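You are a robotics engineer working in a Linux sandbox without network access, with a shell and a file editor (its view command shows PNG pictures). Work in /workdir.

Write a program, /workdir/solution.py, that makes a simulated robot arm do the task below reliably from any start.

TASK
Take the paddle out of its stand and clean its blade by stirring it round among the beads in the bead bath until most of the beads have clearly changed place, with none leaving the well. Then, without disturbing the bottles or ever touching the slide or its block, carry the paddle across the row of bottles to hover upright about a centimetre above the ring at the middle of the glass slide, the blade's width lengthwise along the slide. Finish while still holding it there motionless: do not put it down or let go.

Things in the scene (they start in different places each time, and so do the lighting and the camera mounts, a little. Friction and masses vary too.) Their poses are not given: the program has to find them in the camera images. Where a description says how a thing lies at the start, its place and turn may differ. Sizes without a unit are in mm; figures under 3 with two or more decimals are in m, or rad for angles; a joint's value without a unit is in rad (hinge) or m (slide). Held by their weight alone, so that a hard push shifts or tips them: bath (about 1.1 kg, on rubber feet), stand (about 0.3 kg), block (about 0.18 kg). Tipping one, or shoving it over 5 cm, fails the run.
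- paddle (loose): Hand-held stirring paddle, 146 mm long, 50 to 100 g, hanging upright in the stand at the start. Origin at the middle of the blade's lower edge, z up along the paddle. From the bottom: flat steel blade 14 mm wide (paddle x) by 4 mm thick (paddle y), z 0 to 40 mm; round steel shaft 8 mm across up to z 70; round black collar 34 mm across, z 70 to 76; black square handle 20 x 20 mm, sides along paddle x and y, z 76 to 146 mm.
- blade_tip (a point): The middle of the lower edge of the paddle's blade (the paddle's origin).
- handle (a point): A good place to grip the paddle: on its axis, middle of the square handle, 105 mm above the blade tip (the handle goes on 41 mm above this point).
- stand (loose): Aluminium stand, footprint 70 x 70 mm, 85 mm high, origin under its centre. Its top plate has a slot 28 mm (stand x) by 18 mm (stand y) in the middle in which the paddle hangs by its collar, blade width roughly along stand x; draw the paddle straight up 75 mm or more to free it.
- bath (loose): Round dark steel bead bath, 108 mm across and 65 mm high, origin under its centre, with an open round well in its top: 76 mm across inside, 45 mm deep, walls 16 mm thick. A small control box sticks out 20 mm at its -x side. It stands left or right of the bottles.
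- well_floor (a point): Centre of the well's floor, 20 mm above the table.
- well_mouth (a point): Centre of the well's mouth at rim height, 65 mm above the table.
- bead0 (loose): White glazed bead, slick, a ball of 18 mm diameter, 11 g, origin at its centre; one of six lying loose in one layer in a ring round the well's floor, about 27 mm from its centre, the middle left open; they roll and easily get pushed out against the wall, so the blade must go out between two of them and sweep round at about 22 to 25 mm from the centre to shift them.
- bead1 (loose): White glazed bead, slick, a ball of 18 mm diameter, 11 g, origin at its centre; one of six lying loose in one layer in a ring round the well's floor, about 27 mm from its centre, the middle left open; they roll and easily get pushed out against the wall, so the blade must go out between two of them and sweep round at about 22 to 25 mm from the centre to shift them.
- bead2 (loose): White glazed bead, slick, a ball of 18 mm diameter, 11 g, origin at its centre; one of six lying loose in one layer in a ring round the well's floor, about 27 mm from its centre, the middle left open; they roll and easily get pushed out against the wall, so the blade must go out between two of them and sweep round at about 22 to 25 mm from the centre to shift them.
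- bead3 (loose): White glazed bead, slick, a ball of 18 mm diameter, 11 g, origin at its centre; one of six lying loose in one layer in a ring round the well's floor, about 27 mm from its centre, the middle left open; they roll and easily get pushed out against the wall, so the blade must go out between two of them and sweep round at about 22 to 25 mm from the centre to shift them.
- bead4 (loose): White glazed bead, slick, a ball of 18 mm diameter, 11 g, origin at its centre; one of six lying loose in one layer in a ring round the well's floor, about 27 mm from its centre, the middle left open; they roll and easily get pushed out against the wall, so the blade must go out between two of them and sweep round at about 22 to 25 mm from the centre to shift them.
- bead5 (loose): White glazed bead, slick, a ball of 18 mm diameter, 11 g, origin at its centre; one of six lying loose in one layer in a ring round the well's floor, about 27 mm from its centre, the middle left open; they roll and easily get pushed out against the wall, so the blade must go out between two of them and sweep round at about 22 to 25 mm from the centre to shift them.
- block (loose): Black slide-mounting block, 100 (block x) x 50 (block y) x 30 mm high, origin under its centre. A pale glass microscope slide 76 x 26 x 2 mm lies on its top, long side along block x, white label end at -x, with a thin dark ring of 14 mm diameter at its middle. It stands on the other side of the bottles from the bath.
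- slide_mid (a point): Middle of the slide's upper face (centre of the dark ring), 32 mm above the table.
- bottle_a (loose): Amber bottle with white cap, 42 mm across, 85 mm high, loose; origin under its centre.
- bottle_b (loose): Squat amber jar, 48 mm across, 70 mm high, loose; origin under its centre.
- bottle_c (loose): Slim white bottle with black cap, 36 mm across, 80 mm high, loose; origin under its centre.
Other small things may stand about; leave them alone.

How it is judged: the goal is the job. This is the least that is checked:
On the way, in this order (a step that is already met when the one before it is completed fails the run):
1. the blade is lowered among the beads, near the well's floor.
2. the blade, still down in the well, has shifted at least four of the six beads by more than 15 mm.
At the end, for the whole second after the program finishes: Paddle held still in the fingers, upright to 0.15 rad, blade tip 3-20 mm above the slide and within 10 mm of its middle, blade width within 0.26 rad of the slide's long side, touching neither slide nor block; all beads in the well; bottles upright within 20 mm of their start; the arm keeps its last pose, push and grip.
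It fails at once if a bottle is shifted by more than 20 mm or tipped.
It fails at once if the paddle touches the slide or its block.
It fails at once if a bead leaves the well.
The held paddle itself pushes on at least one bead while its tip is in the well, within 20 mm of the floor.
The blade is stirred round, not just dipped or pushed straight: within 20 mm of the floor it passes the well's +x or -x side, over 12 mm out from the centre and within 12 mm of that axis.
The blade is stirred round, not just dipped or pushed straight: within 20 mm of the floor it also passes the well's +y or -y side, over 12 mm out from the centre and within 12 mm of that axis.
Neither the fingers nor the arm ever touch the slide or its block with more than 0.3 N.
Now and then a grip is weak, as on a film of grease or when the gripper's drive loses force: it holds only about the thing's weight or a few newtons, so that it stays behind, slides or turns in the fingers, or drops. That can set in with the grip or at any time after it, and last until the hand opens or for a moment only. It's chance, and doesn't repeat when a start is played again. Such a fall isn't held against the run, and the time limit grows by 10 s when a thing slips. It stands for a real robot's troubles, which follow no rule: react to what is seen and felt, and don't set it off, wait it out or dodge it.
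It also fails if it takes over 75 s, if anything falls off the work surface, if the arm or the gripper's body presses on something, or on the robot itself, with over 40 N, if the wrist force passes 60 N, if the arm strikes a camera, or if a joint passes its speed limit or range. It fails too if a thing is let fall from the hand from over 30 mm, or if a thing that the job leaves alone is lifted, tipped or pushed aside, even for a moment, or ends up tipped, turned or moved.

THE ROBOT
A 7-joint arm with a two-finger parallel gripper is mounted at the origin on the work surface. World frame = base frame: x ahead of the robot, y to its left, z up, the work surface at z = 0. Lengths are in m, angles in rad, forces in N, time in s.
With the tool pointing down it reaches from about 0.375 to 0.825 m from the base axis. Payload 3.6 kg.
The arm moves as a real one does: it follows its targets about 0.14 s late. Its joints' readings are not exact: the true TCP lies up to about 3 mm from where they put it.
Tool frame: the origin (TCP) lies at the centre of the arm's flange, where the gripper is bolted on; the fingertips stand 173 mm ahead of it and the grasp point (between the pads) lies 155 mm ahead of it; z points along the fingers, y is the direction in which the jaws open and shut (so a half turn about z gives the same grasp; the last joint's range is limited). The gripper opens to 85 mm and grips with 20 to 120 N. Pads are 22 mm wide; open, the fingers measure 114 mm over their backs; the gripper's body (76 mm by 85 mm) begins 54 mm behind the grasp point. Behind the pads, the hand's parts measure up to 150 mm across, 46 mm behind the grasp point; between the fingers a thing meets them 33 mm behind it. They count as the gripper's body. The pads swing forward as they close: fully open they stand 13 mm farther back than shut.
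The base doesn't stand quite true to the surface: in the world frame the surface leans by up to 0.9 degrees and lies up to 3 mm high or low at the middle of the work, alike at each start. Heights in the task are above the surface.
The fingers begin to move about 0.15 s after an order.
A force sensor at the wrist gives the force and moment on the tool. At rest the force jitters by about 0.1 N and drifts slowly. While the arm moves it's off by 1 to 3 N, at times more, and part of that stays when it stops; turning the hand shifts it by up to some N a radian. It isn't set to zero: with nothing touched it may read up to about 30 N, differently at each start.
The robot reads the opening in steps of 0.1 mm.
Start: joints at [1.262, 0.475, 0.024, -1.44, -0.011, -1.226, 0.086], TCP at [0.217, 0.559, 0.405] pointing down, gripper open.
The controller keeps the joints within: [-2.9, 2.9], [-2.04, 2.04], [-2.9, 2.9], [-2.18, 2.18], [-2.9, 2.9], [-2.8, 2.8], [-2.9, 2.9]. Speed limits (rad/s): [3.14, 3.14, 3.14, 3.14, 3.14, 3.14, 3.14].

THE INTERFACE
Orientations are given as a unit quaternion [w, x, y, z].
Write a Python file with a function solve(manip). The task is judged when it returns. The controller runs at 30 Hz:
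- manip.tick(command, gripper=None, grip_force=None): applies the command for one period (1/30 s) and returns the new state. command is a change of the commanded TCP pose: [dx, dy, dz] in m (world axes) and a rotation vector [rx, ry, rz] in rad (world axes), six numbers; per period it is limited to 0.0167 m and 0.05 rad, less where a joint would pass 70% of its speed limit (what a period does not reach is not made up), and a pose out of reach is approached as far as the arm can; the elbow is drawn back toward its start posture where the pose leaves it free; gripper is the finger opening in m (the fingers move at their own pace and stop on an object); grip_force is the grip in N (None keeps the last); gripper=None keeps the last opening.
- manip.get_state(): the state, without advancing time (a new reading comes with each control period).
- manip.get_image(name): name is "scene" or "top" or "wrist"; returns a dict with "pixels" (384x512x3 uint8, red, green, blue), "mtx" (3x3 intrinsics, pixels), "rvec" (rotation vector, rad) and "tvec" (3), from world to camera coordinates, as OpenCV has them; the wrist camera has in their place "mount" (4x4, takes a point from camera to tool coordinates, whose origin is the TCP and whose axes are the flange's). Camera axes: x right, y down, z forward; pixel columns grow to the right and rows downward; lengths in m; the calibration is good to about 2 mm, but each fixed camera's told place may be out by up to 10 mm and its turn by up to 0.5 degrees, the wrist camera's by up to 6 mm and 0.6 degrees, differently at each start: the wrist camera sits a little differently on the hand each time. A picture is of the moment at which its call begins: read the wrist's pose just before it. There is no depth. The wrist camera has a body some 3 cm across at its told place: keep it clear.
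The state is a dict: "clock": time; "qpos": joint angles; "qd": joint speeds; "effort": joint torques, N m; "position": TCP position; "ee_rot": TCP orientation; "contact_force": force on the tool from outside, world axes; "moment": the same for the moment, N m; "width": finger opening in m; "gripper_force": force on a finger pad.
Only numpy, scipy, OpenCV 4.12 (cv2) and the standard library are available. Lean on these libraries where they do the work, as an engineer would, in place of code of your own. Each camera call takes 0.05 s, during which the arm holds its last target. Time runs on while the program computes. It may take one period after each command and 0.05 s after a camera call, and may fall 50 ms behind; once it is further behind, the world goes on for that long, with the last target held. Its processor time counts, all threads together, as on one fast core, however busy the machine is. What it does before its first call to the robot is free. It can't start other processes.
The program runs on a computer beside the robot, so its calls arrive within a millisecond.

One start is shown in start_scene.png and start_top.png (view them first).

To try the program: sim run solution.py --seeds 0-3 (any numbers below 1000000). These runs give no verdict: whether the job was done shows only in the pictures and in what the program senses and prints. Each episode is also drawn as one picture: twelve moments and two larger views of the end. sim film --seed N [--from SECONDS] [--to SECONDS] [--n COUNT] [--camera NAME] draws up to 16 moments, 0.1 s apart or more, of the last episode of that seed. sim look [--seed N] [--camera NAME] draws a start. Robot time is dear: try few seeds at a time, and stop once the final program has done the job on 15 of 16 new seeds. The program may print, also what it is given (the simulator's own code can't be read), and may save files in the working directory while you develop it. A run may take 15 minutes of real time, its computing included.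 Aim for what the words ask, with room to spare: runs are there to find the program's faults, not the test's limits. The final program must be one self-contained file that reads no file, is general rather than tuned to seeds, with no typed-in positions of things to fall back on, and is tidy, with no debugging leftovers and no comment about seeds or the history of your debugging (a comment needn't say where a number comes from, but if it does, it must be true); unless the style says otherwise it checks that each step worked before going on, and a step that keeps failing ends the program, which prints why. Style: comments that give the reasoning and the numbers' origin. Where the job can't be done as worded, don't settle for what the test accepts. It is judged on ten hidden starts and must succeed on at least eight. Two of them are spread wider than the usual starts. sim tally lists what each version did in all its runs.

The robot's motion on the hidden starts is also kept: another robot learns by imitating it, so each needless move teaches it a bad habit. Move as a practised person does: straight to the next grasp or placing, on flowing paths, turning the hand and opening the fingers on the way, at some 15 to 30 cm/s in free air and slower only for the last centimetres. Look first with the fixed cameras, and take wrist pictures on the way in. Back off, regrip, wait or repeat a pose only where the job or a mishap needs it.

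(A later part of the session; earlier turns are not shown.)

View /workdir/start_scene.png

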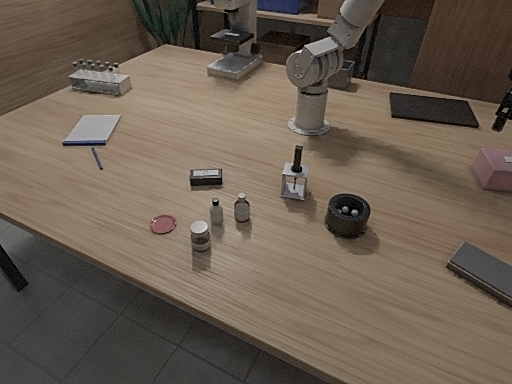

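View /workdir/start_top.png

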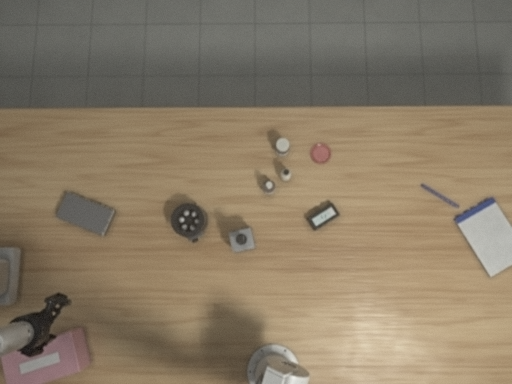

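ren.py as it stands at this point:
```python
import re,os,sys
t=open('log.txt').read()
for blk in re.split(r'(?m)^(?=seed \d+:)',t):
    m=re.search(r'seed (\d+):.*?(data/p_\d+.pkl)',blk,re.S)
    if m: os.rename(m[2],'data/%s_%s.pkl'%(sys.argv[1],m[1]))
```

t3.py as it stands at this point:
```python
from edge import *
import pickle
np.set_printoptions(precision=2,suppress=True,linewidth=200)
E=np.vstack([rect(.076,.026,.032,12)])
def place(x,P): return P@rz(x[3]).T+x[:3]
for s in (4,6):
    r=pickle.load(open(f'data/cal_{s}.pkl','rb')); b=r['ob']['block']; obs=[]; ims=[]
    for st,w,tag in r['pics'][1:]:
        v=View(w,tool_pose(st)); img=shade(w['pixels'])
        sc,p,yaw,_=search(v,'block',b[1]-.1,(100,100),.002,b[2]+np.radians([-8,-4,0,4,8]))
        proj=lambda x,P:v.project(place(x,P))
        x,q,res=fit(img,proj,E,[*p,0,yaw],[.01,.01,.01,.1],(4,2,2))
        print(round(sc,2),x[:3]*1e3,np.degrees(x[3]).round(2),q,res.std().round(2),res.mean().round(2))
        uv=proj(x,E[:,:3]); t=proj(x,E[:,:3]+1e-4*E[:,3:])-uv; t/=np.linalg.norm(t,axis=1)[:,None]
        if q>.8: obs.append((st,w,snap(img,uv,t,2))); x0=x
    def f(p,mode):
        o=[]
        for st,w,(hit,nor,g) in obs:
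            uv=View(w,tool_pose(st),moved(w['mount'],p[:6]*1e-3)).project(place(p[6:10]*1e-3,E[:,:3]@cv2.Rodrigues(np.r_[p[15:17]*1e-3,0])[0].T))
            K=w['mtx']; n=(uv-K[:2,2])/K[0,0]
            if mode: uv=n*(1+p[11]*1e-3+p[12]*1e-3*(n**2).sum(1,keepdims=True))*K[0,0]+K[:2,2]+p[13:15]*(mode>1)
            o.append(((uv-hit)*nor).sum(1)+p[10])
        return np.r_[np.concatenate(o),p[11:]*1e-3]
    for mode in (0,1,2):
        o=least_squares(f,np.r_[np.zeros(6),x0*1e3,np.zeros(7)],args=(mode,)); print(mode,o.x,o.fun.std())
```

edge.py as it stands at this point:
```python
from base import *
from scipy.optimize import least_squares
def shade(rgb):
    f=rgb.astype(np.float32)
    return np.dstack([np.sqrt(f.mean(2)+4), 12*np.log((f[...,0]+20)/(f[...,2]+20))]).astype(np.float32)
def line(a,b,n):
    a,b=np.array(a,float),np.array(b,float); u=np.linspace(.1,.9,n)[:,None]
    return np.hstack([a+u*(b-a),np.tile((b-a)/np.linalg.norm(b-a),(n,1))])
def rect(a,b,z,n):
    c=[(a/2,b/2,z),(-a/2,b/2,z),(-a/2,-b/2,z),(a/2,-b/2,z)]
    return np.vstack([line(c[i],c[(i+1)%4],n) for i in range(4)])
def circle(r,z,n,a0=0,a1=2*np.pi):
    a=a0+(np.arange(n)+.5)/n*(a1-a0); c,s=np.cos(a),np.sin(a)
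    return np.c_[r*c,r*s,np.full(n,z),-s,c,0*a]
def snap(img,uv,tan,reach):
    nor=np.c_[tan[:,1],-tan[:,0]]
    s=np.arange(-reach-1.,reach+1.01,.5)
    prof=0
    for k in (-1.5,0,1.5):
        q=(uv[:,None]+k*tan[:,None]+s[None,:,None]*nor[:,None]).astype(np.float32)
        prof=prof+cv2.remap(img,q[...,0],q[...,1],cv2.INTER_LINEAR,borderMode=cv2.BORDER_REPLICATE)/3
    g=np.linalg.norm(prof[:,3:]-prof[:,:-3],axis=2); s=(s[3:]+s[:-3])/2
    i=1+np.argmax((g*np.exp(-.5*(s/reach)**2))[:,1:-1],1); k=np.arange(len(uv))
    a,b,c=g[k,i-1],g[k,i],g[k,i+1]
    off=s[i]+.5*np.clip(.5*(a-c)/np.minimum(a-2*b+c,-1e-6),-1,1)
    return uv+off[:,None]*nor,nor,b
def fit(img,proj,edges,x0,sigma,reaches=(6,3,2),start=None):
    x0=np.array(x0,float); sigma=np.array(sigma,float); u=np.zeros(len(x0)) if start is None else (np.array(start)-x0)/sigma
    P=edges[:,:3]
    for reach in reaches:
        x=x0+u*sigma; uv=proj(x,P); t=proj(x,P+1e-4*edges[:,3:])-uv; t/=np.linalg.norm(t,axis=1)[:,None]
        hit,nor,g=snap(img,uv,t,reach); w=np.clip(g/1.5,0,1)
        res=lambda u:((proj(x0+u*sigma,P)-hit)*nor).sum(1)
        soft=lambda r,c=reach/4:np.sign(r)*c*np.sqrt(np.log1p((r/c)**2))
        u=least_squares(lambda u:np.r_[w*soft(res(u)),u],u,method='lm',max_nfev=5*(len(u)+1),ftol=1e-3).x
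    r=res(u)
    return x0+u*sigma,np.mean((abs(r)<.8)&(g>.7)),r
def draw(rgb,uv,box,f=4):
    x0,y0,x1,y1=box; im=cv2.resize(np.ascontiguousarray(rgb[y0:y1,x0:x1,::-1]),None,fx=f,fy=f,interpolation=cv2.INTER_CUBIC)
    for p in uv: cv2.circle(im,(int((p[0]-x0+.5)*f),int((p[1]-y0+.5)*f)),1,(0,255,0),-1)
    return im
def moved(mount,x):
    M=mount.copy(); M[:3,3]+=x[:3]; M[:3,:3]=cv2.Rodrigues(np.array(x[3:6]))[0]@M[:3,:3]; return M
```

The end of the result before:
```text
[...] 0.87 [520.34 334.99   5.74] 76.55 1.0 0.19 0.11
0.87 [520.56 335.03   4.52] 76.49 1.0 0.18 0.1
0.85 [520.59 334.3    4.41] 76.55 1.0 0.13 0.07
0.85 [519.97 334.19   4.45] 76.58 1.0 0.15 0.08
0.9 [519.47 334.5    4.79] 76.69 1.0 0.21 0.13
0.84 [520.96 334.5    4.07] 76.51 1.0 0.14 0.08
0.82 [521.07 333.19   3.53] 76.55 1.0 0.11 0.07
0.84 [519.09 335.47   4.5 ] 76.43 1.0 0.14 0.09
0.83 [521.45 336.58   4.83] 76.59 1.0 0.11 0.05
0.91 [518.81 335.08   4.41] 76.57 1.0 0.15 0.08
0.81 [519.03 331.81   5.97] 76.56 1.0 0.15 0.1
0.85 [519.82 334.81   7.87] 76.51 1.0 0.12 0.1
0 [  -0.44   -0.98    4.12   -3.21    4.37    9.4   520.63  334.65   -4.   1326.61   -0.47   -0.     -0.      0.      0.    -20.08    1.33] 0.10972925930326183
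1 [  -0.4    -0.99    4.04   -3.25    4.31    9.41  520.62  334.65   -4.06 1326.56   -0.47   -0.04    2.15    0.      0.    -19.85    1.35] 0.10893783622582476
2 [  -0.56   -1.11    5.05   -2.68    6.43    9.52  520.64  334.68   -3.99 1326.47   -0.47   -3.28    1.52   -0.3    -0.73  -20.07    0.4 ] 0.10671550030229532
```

```bash
cd /workdir; for g in 1.0 1.6 2.2; do python3 - $g <<'E'
import sys,edge,numpy as np
G=float(sys.argv[1])
src=open('t3.py').read().replace("img=shade(w['pixels'])","img=np.dstack([30*((w['pixels'].mean(2)/255.)**%f)]*2).astype('f4')"%G).replace("print(round","(round").replace("(0,1,2)","(0,)")
print(G); exec(src)
E
done
cat > t4.py <<'E'
from edge import *
import pickle
np.set_printoptions(precision=2,suppress=True,linewidth=200)
M={4:[-1.91,1.15,-4.93,-1.94,4.37,12.49],6:[-0.44,-0.98,4.12,-3.21,4.37,9.4]}
ims=[]
for s in M:
    r=pickle.load(open(f'data/cal_{s}.pkl','rb')); w=r['pics'][0][1]
    px=np.mean([p[1]['pixels'] for p in r['pics']],0).astype('uint8'); print([p[0]['width'] for p in r['pics']][:3])
    v=View(w,np.eye(4),moved(w['mount'],np.array(M[s])*1e-3))
    E=[]
    for sg in (1,-1):
        y=sg*.0427;z=.160;h=.011
        E+=[line((-h,y,z),(h,y,z),10),line((h,y,z),(h,y+sg*.0065,z),6),line((-h,y,z),(-h,y,z-.02),8),line((h,y,z),(h,y,z-.035),8)]
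    ims.append(draw(px,v.project(np.vstack(E)[:,:3]),(120,220,400,340),6))
cv2.imwrite('v.png',np.vstack(ims))
E
python3 t4.py
```

View /workdir/v.png

```text
1.0
0 [  -1.92    1.16   -4.95   -1.96    4.43   12.5   519.42  198.15   -3.89 1124.25   -0.3    -0.      0.     -0.      0.    -13.3     3.19] 0.10319832457696948
0 [  -0.43   -0.98    4.11   -3.25    4.33    9.4   520.54  334.61   -3.99 1326.62   -0.3     0.      0.     -0.      0.    -17.8     2.9 ] 0.09944454690584864
1.6
0 [  -1.92    1.15   -4.96   -1.98    4.43   12.52  519.35  198.16   -3.89 1124.17   -0.13    0.      0.     -0.     -0.    -11.54    3.76] 0.1017538241363076
0 [  -0.4    -0.99    4.09   -3.3     4.25    9.42  520.46  334.58   -3.99 1326.7    -0.12    0.      0.      0.     -0.    -16.27    4.17] 0.09634284098966928
2.2
0 [  -1.92    1.12   -4.97   -2.08    4.44   12.52  519.3   198.18   -3.91 1124.19    0.     -0.     -0.      0.     -0.     -9.96    3.76] 0.09815041088050669
0 [  -0.43   -1.      4.08   -3.34    4.36    9.43  520.39  334.56   -3.99 1326.84    0.03   -0.      0.     -0.      0.    -14.42    5.06] 0.09436358864314595
[0.085455, 0.085455, 0.085455]
[0.085455, 0.085455, 0.085455]
```

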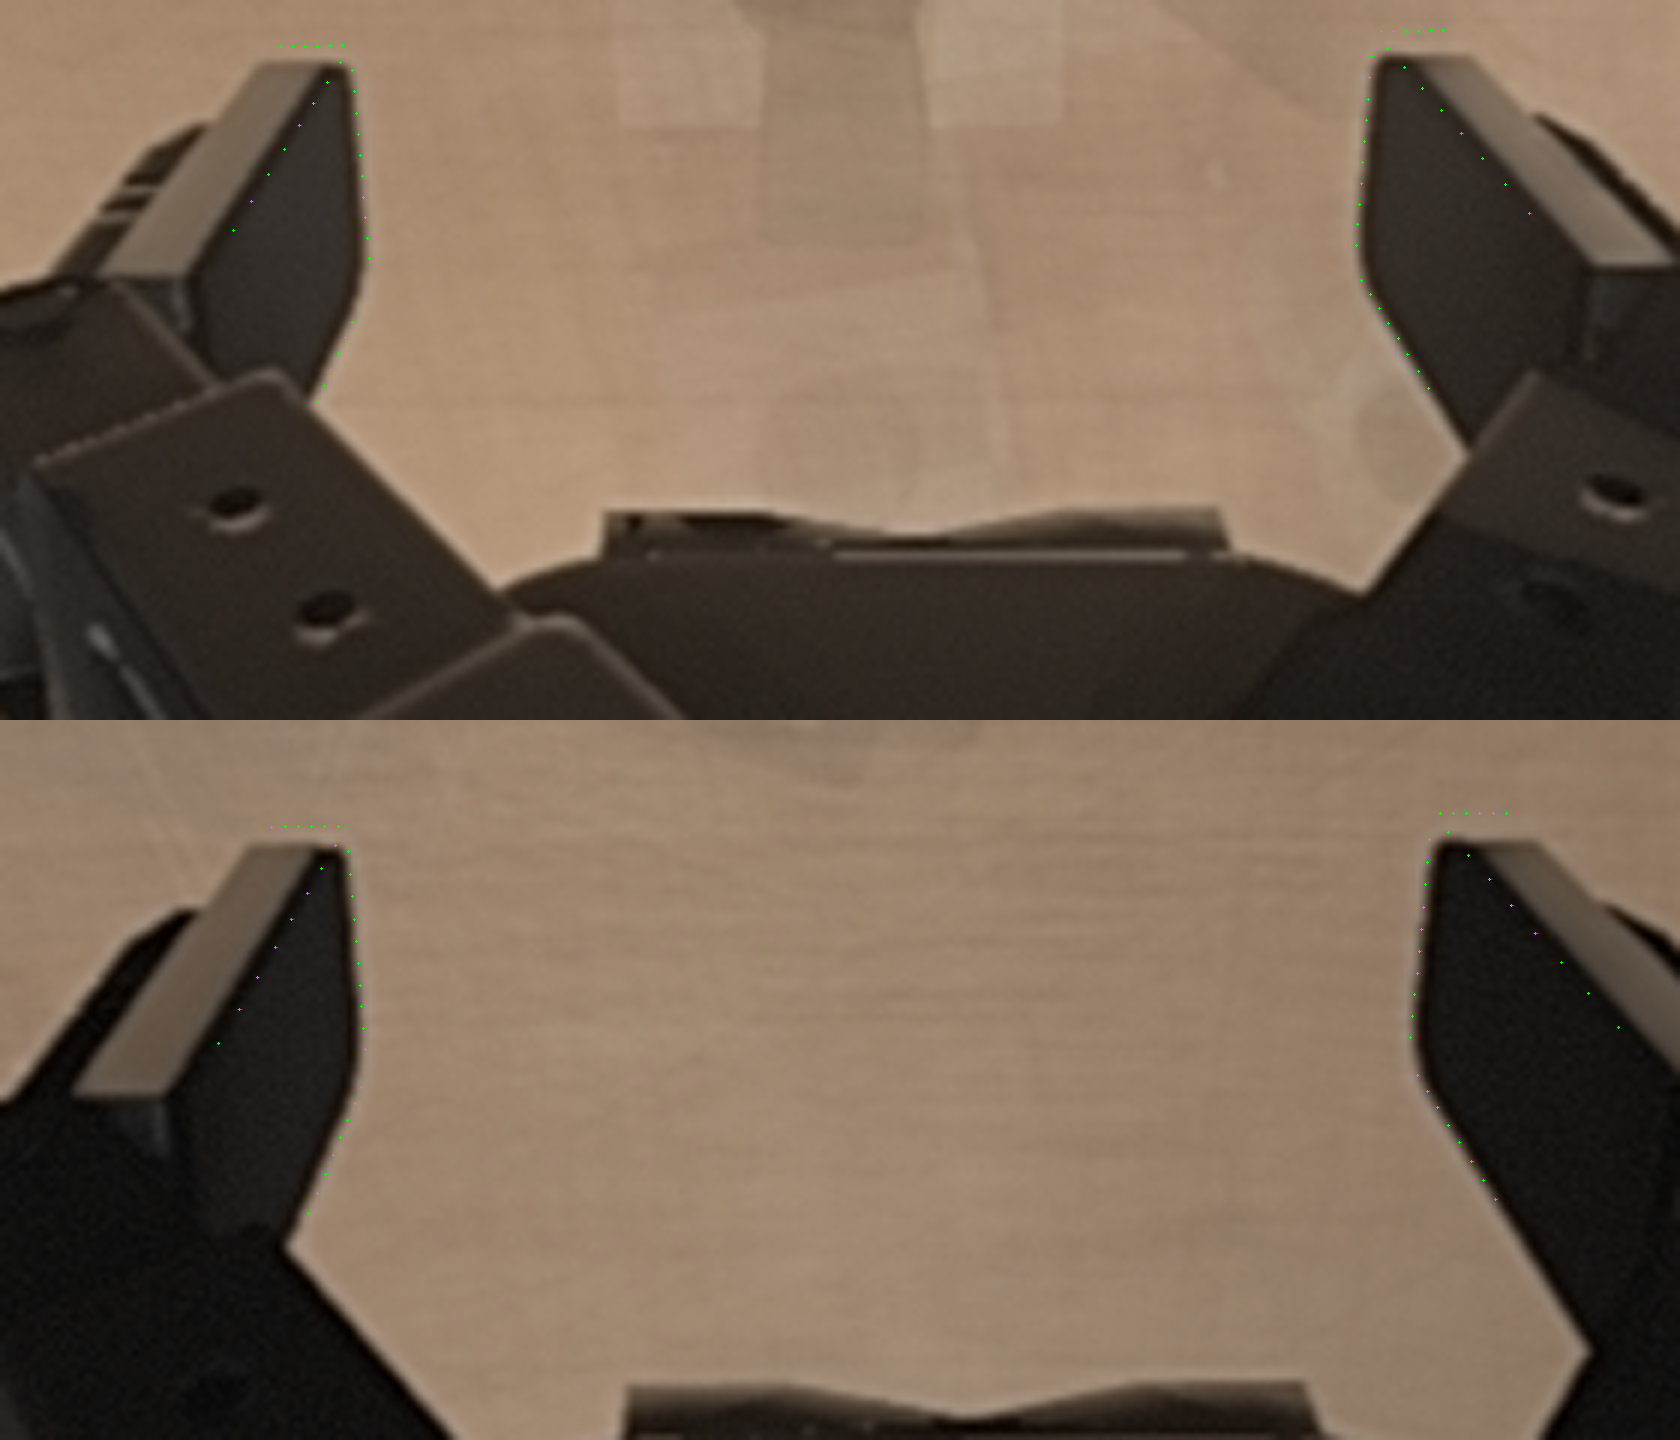

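```bash
cd /workdir; python3 - <<'E'
s=open('edge.py').read()
a=s.index('def shade'); b=s.index('def line')
s=s[:a]+'''LIN=((np.arange(256)/255)**2.2).astype(np.float32)
def shade(rgb):
    return cv2.transform(cv2.LUT(rgb,LIN),np.array([[1/3,1/3,1/3],[.8,0,-.8]],np.float32))
'''+s[b:]
s=s.replace("axis=2); s=(s[3:]","axis=2)/(prof[...,0].mean(1,keepdims=True)+.01); s=(s[3:]").replace("g/1.5","g/.3").replace("g>.7","g>.12")
open('edge.py','w').write(s)
E
cat > t4.py <<'E'
from edge import *
import pickle
np.set_printoptions(precision=2,suppress=True,linewidth=200)
M={4:[-1.92,1.12,-4.97,-2.08,4.44,12.52],6:[-0.43,-1,4.08,-3.34,4.36,9.43]}
def pads(g,z=.160):
    y0,hf,hb,yb,dy=g; E=[]
    for s in (1,-1):
        y=s*y0+dy
        E+=[line((-hb+.002,y,z),(hf-.001,y,z),10),line((hf,y+s*.001,z),(hf,y+s*.007,z),6),line((-hb,y,z-.003),(-hb,y+s*yb,z-.016),6)]
    return np.vstack(E)
for s in M:
    r=pickle.load(open(f'data/cal_{s}.pkl','rb')); w=r['pics'][0][1]
    v=View(w,np.eye(4),moved(w['mount'],np.array(M[s])*1e-3)); g=np.array([.043,.0093,.011,0,0])
    for it in range(3):
        E=pads(g); uv=v.project(E[:,:3]); t=v.project(E[:,:3]+1e-4*E[:,3:])-uv; t/=np.linalg.norm(t,axis=1)[:,None]
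        hit,nor,_=snap(shade(w['pixels']),uv,t,3)
        o=least_squares(lambda p:np.r_[((v.project(pads(p*1e-3)[:,:3])-hit)*nor).sum(1),p[3]*10],g*1e3); g=o.x*1e-3
    print(o.x,o.fun.std(),o.fun)
E
python3 t4.py
```

```text
[42.71  9.28 10.92  0.   -0.12] 0.27654619152743226 [ 0.23  0.07 -0.04 -0.04  0.17  0.18 -0.01 -0.11  0.29  0.3   0.57  0.63  0.73  0.79  0.8   0.81  0.13  0.2   0.14  0.19  0.16  0.29  0.    0.14  0.08  0.01  0.07  0.19  0.27  0.19  0.17  0.15  0.49
  0.67  0.75  0.81  0.83  0.77  0.24  0.14  0.17  0.26  0.32  0.23  0.03]
[42.72  9.21 10.91  0.   -0.13] 0.3118457148789741 [ 0.2   0.01  0.02  0.14  0.   -0.05  0.35  0.22  0.08  0.31  0.49  0.6   0.87  0.97  0.94  0.95  0.13  0.23  0.24  0.28  0.3   0.26  0.01  0.15  0.2   0.17  0.02 -0.09  0.26  0.57  0.32  0.19  0.38
  0.74  0.95  0.97  0.91  0.86  0.38  0.2   0.37  0.36  0.31  0.27  0.04]
```

```bash
cd /workdir; cat >> edge.py <<'E'
def pads():
    E=[];z=.160
    for s in (1,-1):
        y=s*.0427
        E+=[line((-.009,y,z),(.008,y,z),10),line((.00925,y+s*.001,z),(.00925,y+s*.007,z),8),line((-.011,y,z-.003),(-.011,y,z-.016),6)]
    return np.vstack(E)
def calib(w):
    proj=lambda x,P:View(w,np.eye(4),moved(w['mount'],x)).project(P)
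    x,q,r=fit(shade(w['pixels']),proj,pads(),np.zeros(6),[.004]*3+[.004]*3,(18,8,3,2))
    return x,q,r
def place(x,P): return P@rz(x[3]).T+x[:3]
E
cat > t5.py <<'E'
from edge import *
import pickle,time
np.set_printoptions(precision=2,suppress=True,linewidth=200)
for s in range(16):
    w=pickle.load(open(f'data/start_{s}.pkl','rb'))['wrist']; t=time.time(); x,q,r=calib(w); print(s,x*1e3,q,r.std().round(2),round(time.time()-t,3))
ims=[]
for s in range(12,16):
    r=pickle.load(open(f'data/fly_{s}.pkl','rb')); P=r['pics']; M=moved(P[0][1]['mount'],calib(P[0][1])[0]); print('seed',s); row=[]
    for i,(st,w,tag) in enumerate(P[1:],1):
        v=View(w,tool_pose(st),M); img=shade(w['pixels']); b=r['ob'][tag]
        sc,p,yaw,_=search(v,tag,b[1]-.1,(100,100),.002,b[2]+np.radians([-8,0,8]))
        if tag=='stand':
            yaw+=np.pi/2*(s%2)
            E=rect(1,1,.085,12); 
            proj=lambda x,P:v.project(place(x,P*[x[4],x[5],1]))
            x,q,res=fit(img,proj,E,[*p,-.003,yaw,.07,.06],[.01,.01,.0001,.1,.005,.005],(8,4,2,2))
        else:
            E=np.vstack([circle(.054,.065,40),circle(.038,.065,30)]) if tag=='bath' else rect(.076,.026,.032,12)
            proj=lambda x,P:v.project(place(x,P))
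            x,q,res=fit(img,proj,E,[*p,0,yaw],[.01,.01,.01,.1],(4,2,2))
        print(i,tag,round(sc,2),x[:3]*1e3,np.degrees(x[3]).round(1),x[4:]*1e3,round(q,2),res.std().round(2),res.mean().round(2))
        if i in(4,6,11,12): row.append(draw(w['pixels'],proj(x,E[:,:3]),(180,95,340,255),3))
    ims.append(np.hstack(row))
cv2.imwrite('v.png',np.vstack(ims))
E
python3 t5.py
```

View /workdir/v.png

```text
0 [ 3.04 -1.17  1.69 -1.81  0.58  3.5 ] 1.0 0.11 0.012
1 [ 2.18  4.59  0.96 -1.5   0.4   1.11] 1.0 0.12 0.011
2 [ 4.24 -0.19 -0.74  2.45  0.52 -4.5 ] 1.0 0.1 0.009
3 [-0.55  0.46  2.54 -0.62  0.18  0.81] 1.0 0.09 0.008
4 [-1.41  0.54 -4.55 -1.87 -0.4   3.32] 1.0 0.11 0.008
5 [-4.31 -0.76 -2.53  1.69 -0.81 -3.37] 1.0 0.12 0.009
6 [-0.04 -1.17  4.38 -0.76  0.44  1.36] 1.0 0.21 0.01
7 [-0.06  2.29  1.51 -1.42  0.22  2.42] 1.0 0.13 0.009
8 [ 1.24  2.67  1.32  2.36  0.25 -5.21] 1.0 0.12 0.009
9 [-0.11 -1.68  1.48  0.47  0.1  -0.39] 1.0 0.1 0.009
10 [ 3.2   4.35 -2.75 -1.9   0.27  2.19] 1.0 0.12 0.01
11 [ 4.47 -0.98 -1.79  1.9   0.47 -2.86] 1.0 0.13 0.008
12 [-2.09  1.1   3.66  0.38  0.05 -1.09] 1.0 0.11 0.009
13 [ 0.01 -2.28  2.7   1.94  0.16 -2.74] 1.0 0.1 0.009
14 [ 2.43 -0.69  0.97 -0.24  0.46  0.72] 1.0 0.11 0.008
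15 [-1.14  5.93  3.69 -0.66  0.13 -0.84] 1.0 0.12 0.01
seed 12
1 stand 0.21 [495.99  54.84  -3.  ] -39.0 [66.77 59.22] 0.15 1.31 -0.76
2 stand 0.68 [474.62  63.36  -3.  ] -46.6 [70.35 59.27] 0.85 0.57 0.01
3 stand 0.8 [474.63  62.73  -3.  ] -46.7 [69.79 59.3 ] 1.0 0.11 -0.01
4 stand 0.72 [474.64  62.42  -3.  ] -46.6 [69.82 59.08] 0.94 0.36 -0.08
5 stand 0.71 [474.59  62.43  -3.  ] -46.4 [69.94 58.93] 0.88 0.71 0.21
6 stand 0.69 [474.35  62.32  -3.  ] -46.6 [69.8  58.91] 0.88 0.48 -0.02
7 stand 0.71 [474.38  62.65  -3.  ] -46.8 [69.98 59.07] 0.88 0.65 0.17
8 bath 0.75 [527.74 213.94  -4.91] -8.0 [] 0.77 0.65 0.16
9 bath 0.81 [527.69 213.63  -5.59] -8.0 [] 0.67 0.75 0.18
10 bath 0.8 [527.71 213.46  -5.16] -8.0 [] 0.6 0.81 0.28
11 bath 0.8 [527.6  213.    -5.56] -8.0 [] 0.74 0.8 0.3
12 bath 0.8 [527.51 213.36  -4.96] -8.0 [] 0.79 0.75 0.17
13 block 0.62 [ 632.95 -307.77   -9.45] 60.3 [] 0.71 0.52 -0.14
14 block 0.87 [ 627.4  -314.7    -3.94] 60.3 [] 1.0 0.09 -0.03
15 block 0.92 [ 627.28 -314.78   -3.46] 60.3 [] 1.0 0.07 0.01
16 block 0.92 [ 627.18 -314.8    -4.01] 60.2 [] 1.0 0.09 -0.04
17 block 0.91 [ 627.15 -315.14   -3.64] 60.4 [] 1.0 0.1 0.01
seed 13
1 stand 0.52 [452.46 124.41  -3.  ] 54.8 [68.59 60.53] 0.23 1.19 0.15
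2 stand 0.71 [478.03  82.49  -3.  ] 56.7 [70.01 58.95] 0.83 0.57 0.04
3 stand 0.78 [477.49  81.81  -3.  ] 56.8 [69.79 58.75] 0.81 0.61 -0.05
4 stand 0.78 [476.7   81.72  -3.  ] 56.6 [69.85 59.98] 0.85 0.36 -0.06
5 stand 0.77 [476.53  81.68  -3.  ] 56.8 [69.93 60.23] 0.83 0.53 -0.02
6 stand 0.73 [476.58  81.79  -3.  ] 56.7 [69.83 60.06] 0.79 0.5 -0.03
7 stand 0.77 [476.74  81.59  -3.  ] 56.7 [69.78 59.63] 0.9 0.32 0.01
8 bath 0.64 [524.72 247.06  -9.02] -8.0 [] 0.39 1.21 -0.03
9 bath 0.79 [521.5  259.73  -4.76] -8.0 [] 0.66 0.73 0.25
10 bath 0.82 [521.65 259.79  -4.98] -8.0 [] 0.67 0.82 0.22
11 bath 0.82 [521.03 259.84  -5.79] -8.0 [] 0.61 0.89 0.38
12 bath 0.82 [521.57 260.1   -4.1 ] -8.0 [] 0.67 0.85 0.06
13 block 0.88 [ 551.23 -246.01   -1.82] 52.2 [] 1.0 0.08 -0.03
14 block 0.87 [ 549.91 -246.74   -3.41] 52.0 [] 1.0 0.09 -0.03
15 block 0.85 [ 549.39 -246.74   -4.22] 52.2 [] 1.0 0.09 -0.03
16 block 0.85 [ 549.37 -246.78   -4.  ] 52.2 [] 1.0 0.1 -0.03
17 block 0.84 [ 549.2  -246.41   -4.05] 52.0 [] 1.0 0.11 -0.04
seed 14
1 stand 0.35 [591.45 -61.58  -3.  ] -40.0 [70.07 63.49] 0.06 1.73 0.17
2 stand 0.48 [ 549.59 -101.47   -3.  ] -41.7 [65.95 60.41] 0.67 0.96 0.14
3 stand 0.8 [ 550.32 -104.24   -3.  ] -41.6 [69.99 60.4 ] 0.98 0.37 0.0
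4 stand 0.78 [ 552.58 -105.45   -3.  ] -41.7 [74.92 60.92] 0.92 0.46 -0.03
5 stand 0.77 [ 549.08 -102.66   -3.  ] -41.7 [73.69 61.  ] 0.81 0.6 -0.12
6 stand 0.75 [ 550.31 -104.29   -3.  ] -41.5 [69.79 60.17] 0.83 0.66 0.07
7 stand 0.77 [ 549.14 -102.53   -3.  ] -41.7 [73.46 60.75] 0.81 0.69 -0.15
8 bath 0.47 [509.56 230.45   6.51] -8.0 [] 0.43 0.97 0.06
9 bath 0.82 [508.89 239.86  -6.25] -8.0 [] 0.74 0.78 0.13
10 bath 0.83 [509.09 239.54  -6.58] -8.0 [] 0.74 0.75 0.14
11 bath 0.83 [508.8  239.19  -6.36] -8.0 [] 0.8 0.73 0.14
12 bath 0.82 [509.13 239.53  -6.31] -8.0 [] 0.7 0.83 0.19
13 block 0.83 [ 686.68 -159.78   -3.13] 105.1 [] 1.0 0.1 -0.03
14 block 0.88 [ 686.17 -160.19   -3.25] 105.0 [] 1.0 0.1 -0.02
15 block 0.89 [ 685.98 -160.35   -3.33] 105.1 [] 1.0 0.09 -0.02
16 block 0.9 [ 685.93 -160.33   -3.34] 105.2 [] 1.0 0.1 -0.02
17 block 0.89 [ 685.83 -160.6    -3.31] 105.1 [] 1.0 0.1 -0.01
seed 15
1 stand 0.43 [428.7   60.16  -3.  ] 77.6 [71.34 57.41] 0.54 1.09 -0.23
2 stand 0.67 [430.14  58.69  -3.  ] 77.4 [72.49 59.32] 0.75 0.59 -0.07
3 stand 0.76 [432.16  57.46  -3.  ] 78.6 [70.43 64.36] 0.75 0.7 -0.21
4 stand 0.77 [429.3   58.95  -3.  ] 78.1 [69.68 59.38] 0.83 0.55 0.09
5 stand 0.76 [428.94  59.32  -3.  ] 78.1 [69.82 59.31] 0.92 0.45 -0.12
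6 stand 0.74 [429.34  59.09  -3.  ] 77.6 [69.83 58.95] 0.88 0.45 -0.02
7 stand 0.76 [428.94  59.45  -3.  ] 78.3 [69.84 59.29] 0.9 0.41 -0.11
8 bath 0.52 [ 599.44 -135.42   -5.03] -8.0 [] 0.41 1.3 -0.35
9 bath 0.82 [ 609.31 -149.35   -2.31] -8.0 [] 0.59 0.96 0.13
10 bath 0.84 [ 607.28 -148.32   -4.67] -8.0 [] 0.64 0.87 0.27
11 bath 0.83 [ 607.34 -148.73   -5.58] -8.0 [] 0.54 1.02 0.43
12 bath 0.84 [ 607.14 -148.26   -4.98] -8.0 [] 0.66 0.87 0.33
13 block 0.89 [632.53 318.75  -2.09] 77.6 [] 0.98 0.24 -0.02
14 block 0.91 [633.53 323.49  -3.72] 77.4 [] 0.9 0.43 0.03
15 block 0.91 [633.58 319.54  -3.47] 77.5 [] 1.0 0.09 -0.01
16 block 0.91 [633.73 318.85  -3.16] 77.5 [] 1.0 0.14 -0.02
17 block 0.91 [634.19 318.53  -3.33] 77.6 [] 1.0 0.08 -0.01
```

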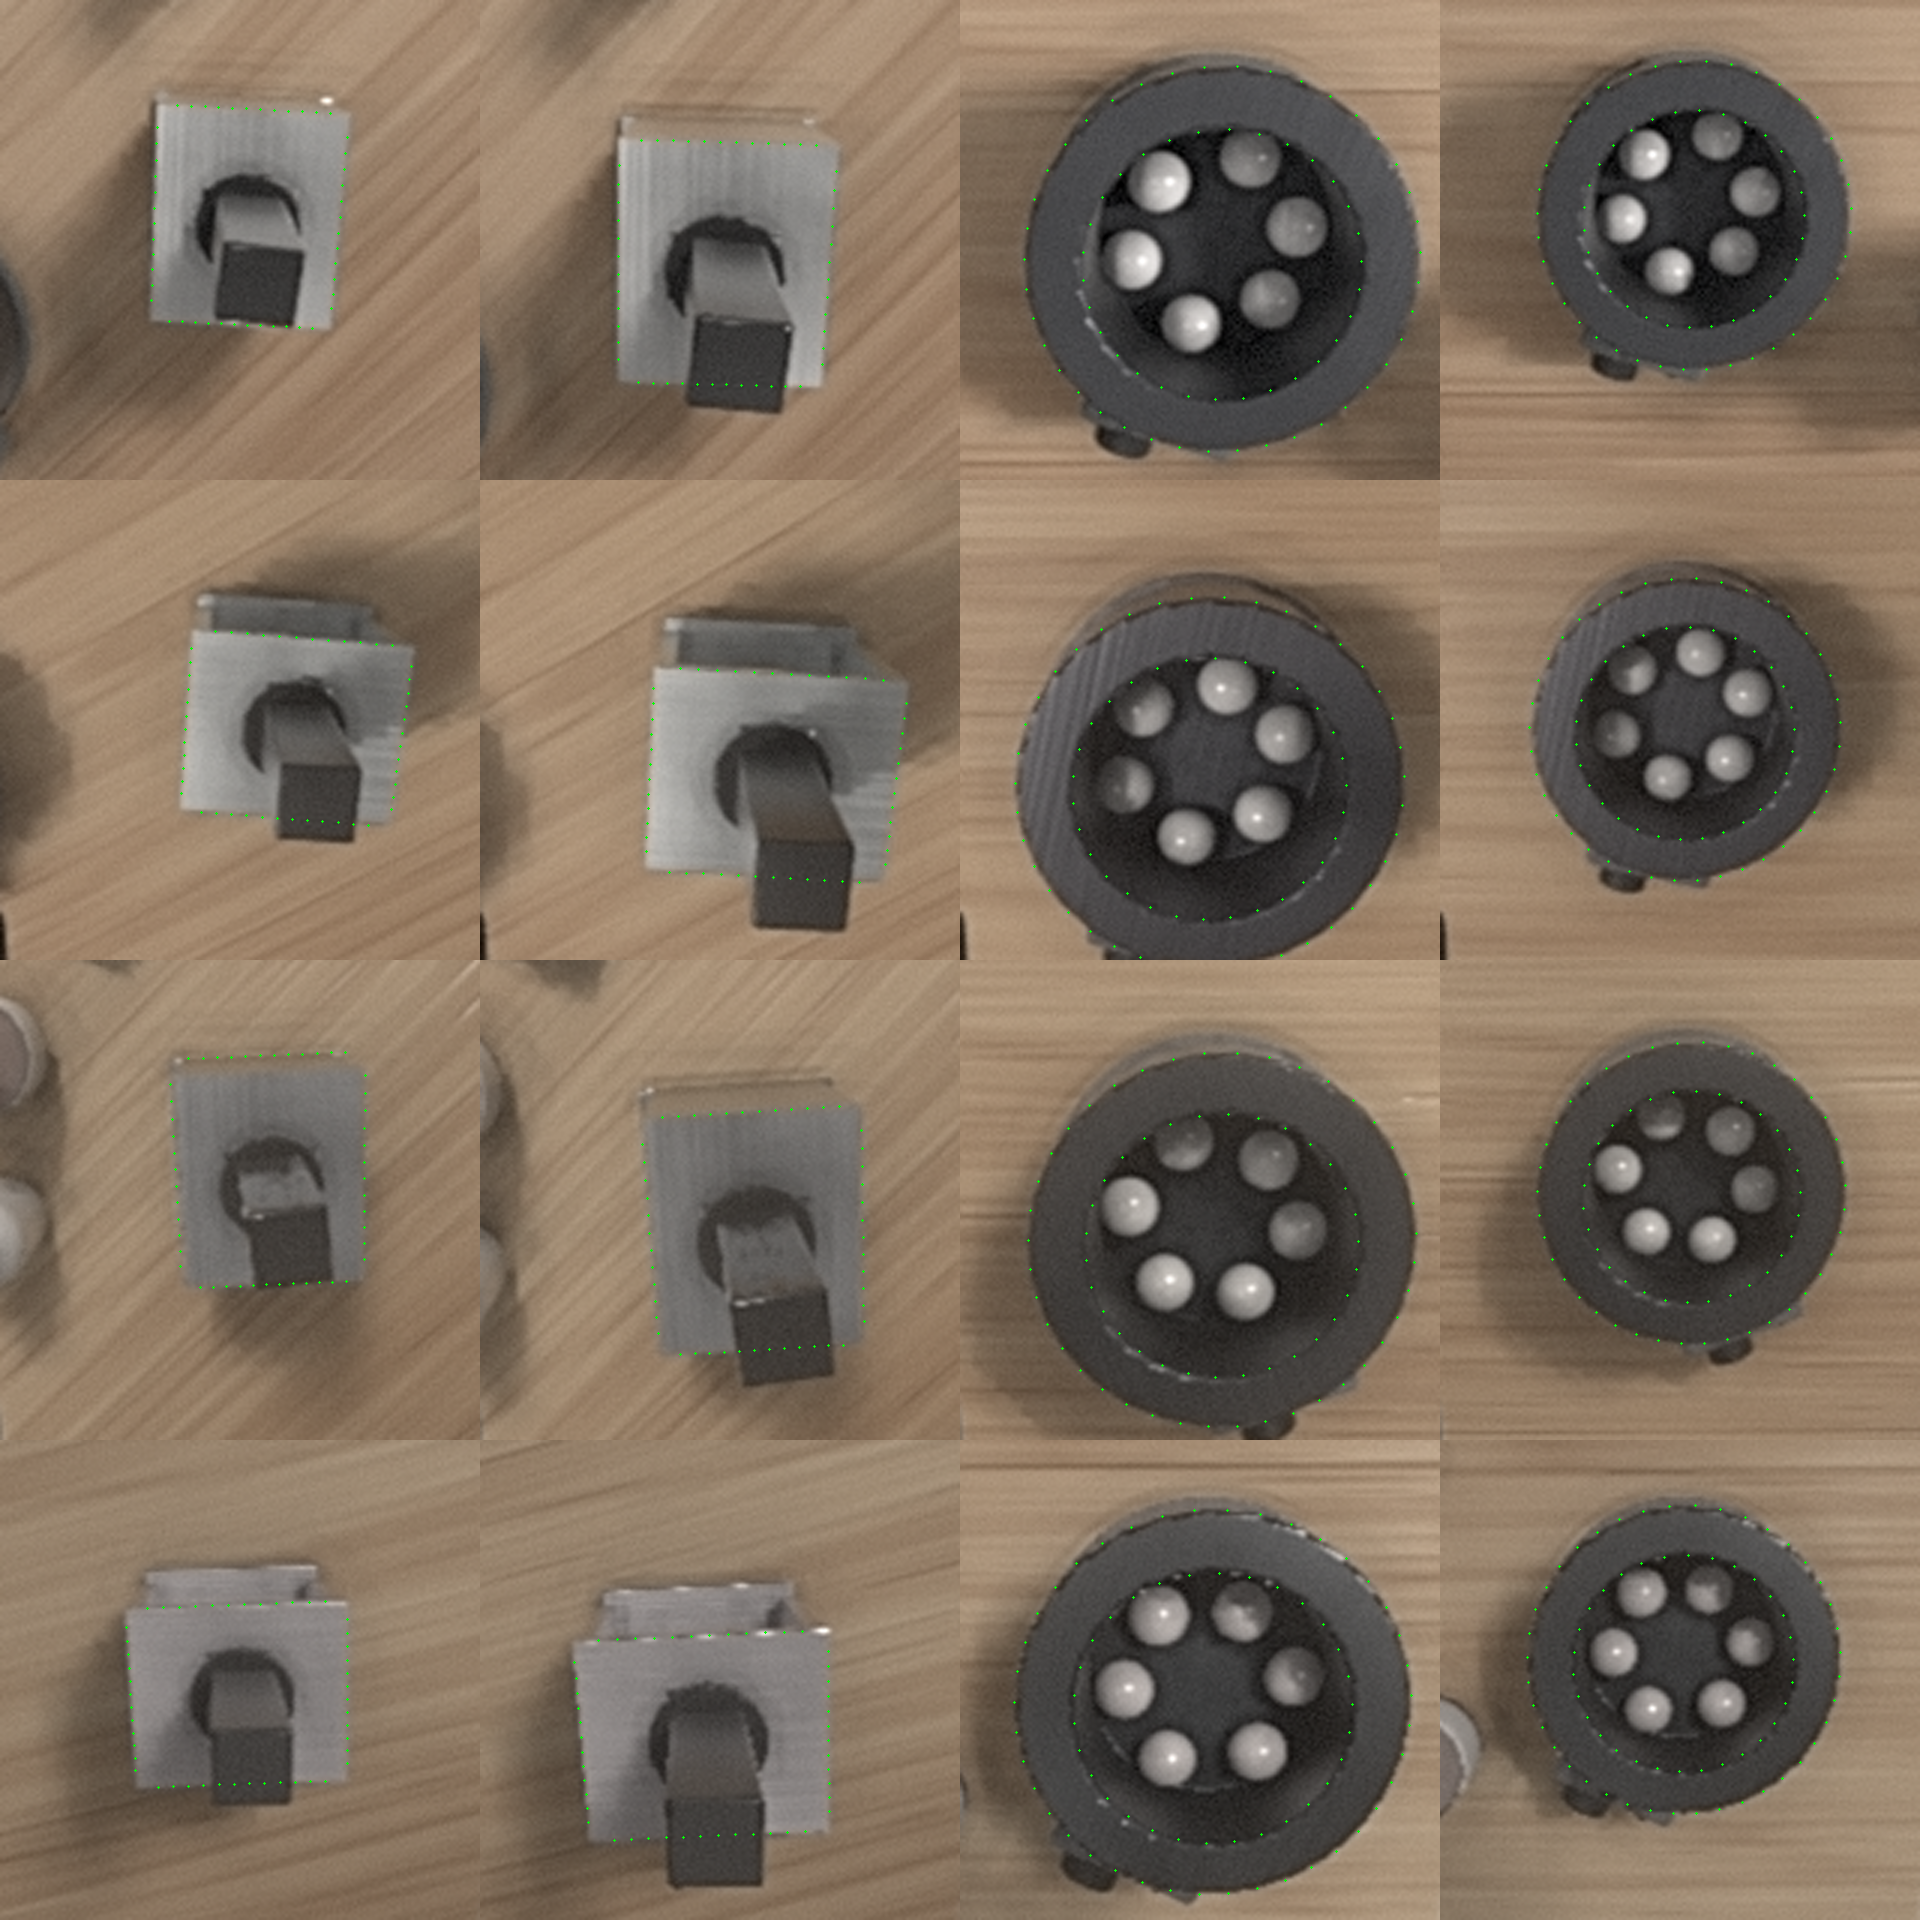

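```bash
cd /workdir; cat > rec_tail.py <<'E'


# ---- development wrapper: records everything
_solve = solve
def solve(manip):
    import pickle, time, traceback
    rec = {'pics': [], 'log': []}
    class M:
        def get_state(s): return manip.get_state()
        def get_image(s, n):
            st = manip.get_state(); im = manip.get_image(n); rec['pics'].append((st, im, n)); return im
        def tick(s, c, gripper=None, grip_force=None):
            st = manip.tick(c, gripper=gripper, grip_force=grip_force); rec['log'].append((st, np.array(c), gripper)); return st
    try: _solve(M())
    except Exception: print(traceback.format_exc())
    for n in ('wrist', 'scene'): M().get_image(n)
    f = 'data/p_%d.pkl' % int(time.time() * 1e6); pickle.dump(rec, open(f, 'wb')); print(f)
E
cat > n1_tail.py <<'E'
def ease(u):
    u=min(max(u,0),1); return u-np.sin(2*np.pi*u)/(2*np.pi)
def solve(manip):
    st=manip.get_state(); v=View(manip.get_image('top')); w=manip.get_image('wrist')
    M=moved(w['mount'],calib(w)[0])
    ob={n:search(v,n,(.24,-.56),(160,280),.004,YAWS[n]) for n in TOP}
    R0=tool_pose(st)[:3,:3]
    cur=np.r_[st['position'],np.arctan2(R0[1,0],R0[0,0])]
    def step(p,**k):
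        nonlocal cur
        d=p-cur; cur=p; manip.tick([*d[:3],0,0,d[3]],**k)
    def go(goal,T,every=10,**k):
        a=cur.copy(); n=int(T*30)
        for i in range(1,n+8):
            step(a+(goal-a)*ease(i/n),**k)
            if i%every==0: manip.get_image('wrist')
    def see(tag):
        st=manip.get_state(); w=manip.get_image('wrist'); v=View(w,tool_pose(st),M); b=ob[tag]
        sc,p,yaw,_=search(v,tag,b[1]-.1,(100,100),.002,b[2]+np.radians([-8,0,8]))
        E={'stand':rect(.0595,.07,.085,12),'bath':np.vstack([circle(.0536,.065,40),circle(.038,.065,30)]),'block':rect(.076,.026,.032,12)}[tag]
        x,q,res=fit(shade(w['pixels']),lambda x,P:v.project(place(x,P)),E,[*p,-.003,yaw],[.01,.01,.002,.1],(6,3,2)); print(tag,sc,x,q); return x
    s=ob['stand']; go(np.r_[s[1],.38,s[2]+np.pi/2],3)
    x=see('stand'); yaw=x[3]+np.pi/2
    go(np.r_[x[:2],.289,yaw],1,gripper=.05)
    go(cur,.6,gripper=0,grip_force=60)
    go(np.r_[x[:2],.40,yaw],1.2,6)
    go(np.r_[ob['bath'][1],.40,yaw/2],1.5)
    b=see('bath')
    go(np.r_[b[:2],.40,yaw/2],.4)
    z=.274+.026
    go(np.r_[b[:2],z,yaw/2],1.2)
    for i in range(1,180):
        u=i/180; r=.023*min(ease(u*8),ease((1-u)*8)); a=ease(u)*.3*11+u*.7*11
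        step(np.r_[b[:2]+r*np.array([np.cos(a),np.sin(a)]),z,yaw/2])
        if i%10==0: manip.get_image('wrist')
    go(np.r_[b[:2],.40,yaw/2],1)
    go(np.r_[ob['block'][1],.40,ob['block'][2]-np.pi/2],2.5)
    b=see('block')
    go(np.r_[b[:2],.274+.045,b[3]-np.pi/2],1.2)
E
(cat base.py; tail -n +2 edge.py; cat n1_tail.py rec_tail.py) > dev.py; sim run dev.py --seeds 0,1,4,6 | tee log.txt; python3 ren.py n1
python3 - <<'E'
import pickle,cv2,numpy as np
rows=[]
for s in (0,1,4,6):
    r=pickle.load(open(f'/workdir/data/n1_{s}.pkl','rb')); P=[p for p in r['pics'] if p[2]=='wrist']; print(len(P))
    rows.append(np.hstack([P[i][1]['pixels'][60:384,106:406,::-1] for i in (13,18,21,27,34,42,-1)]))
cv2.imwrite('/workdir/v.png',np.vstack(rows))
E
```

View /workdir/v.png

```text
seed 0: ran (26.75 s, 0.05 s of it while the program computed)
  peaks (forces smoothed over 0.04 s; joint_speed as a share of its limit): {'wrist_N': 11.7, 'joint_speed': 0.48}
  printed:
    stand 0.7313498258590698 [ 0.47154908  0.08800114 -0.00439746  0.20218834] 0.875
    bath 0.7048128843307495 [ 0.44197381 -0.28418646 -0.00265813 -0.13951288] 0.7
    block 0.6429022550582886 [ 0.46665594  0.2931641  -0.00359891  1.85313158] 1.0
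    data/p_1799219098125964.pkl
seed 1: ran (26.7 s)
  peaks (forces smoothed over 0.04 s; joint_speed as a share of its limit): {'wrist_N': 8.5, 'joint_speed': 0.44}
  printed:
    stand 0.7248262166976929 [ 0.54597023 -0.04246977 -0.00428052 -0.15292233] 0.875
    bath 0.6962050199508667 [ 0.6056396   0.1861982  -0.00252331 -0.13949273] 0.7142857142857143
    block 0.7018411755561829 [ 0.42159467 -0.17945783 -0.00415173  1.4381629 ] 1.0
    data/p_1799219098669383.pkl
seed 4: ran (26.7 s)
  peaks (forces smoothed over 0.04 s; joint_speed as a share of its limit): {'wrist_N': 13.51, 'joint_speed': 0.53}
  printed:
    stand 0.7330613732337952 [ 0.49156642  0.06020455 -0.00253241  0.01083933] 0.875
    bath 0.669051468372345 [ 0.55715704 -0.24537504 -0.00178238 -0.13990351] 0.6428571428571429
    block 0.6539924144744873 [ 0.51823313  0.19896558 -0.00323132  1.1332888 ] 1.0
    data/p_1799219099423998.pkl
seed 6: ran (26.7 s)
  peaks (forces smoothed over 0.04 s; joint_speed as a share of its limit): {'wrist_N': 9.8, 'joint_speed': 0.65}
  printed:
    stand 0.7685456275939941 [ 0.55078746  0.07587282 -0.00309538  0.06411602] 0.875
    bath 0.7050735950469971 [ 0.4874934  -0.26867673 -0.00303418 -0.13958181] 0.7428571428571429
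    block 0.6732136011123657 [ 0.51930425  0.33560485 -0.00373686  1.33589799] 1.0
    data/p_1799219095900191.pkl
seed 0 drawn, picture: /workdir/pics/film_26_0.png
seed 1 drawn, picture: /workdir/pics/film_26_1.png
seed 4 drawn, picture: /workdir/pics/film_26_4.png
seed 6 drawn, picture: /workdir/pics/film_26_6.png
4 run
68
68
68
68
```

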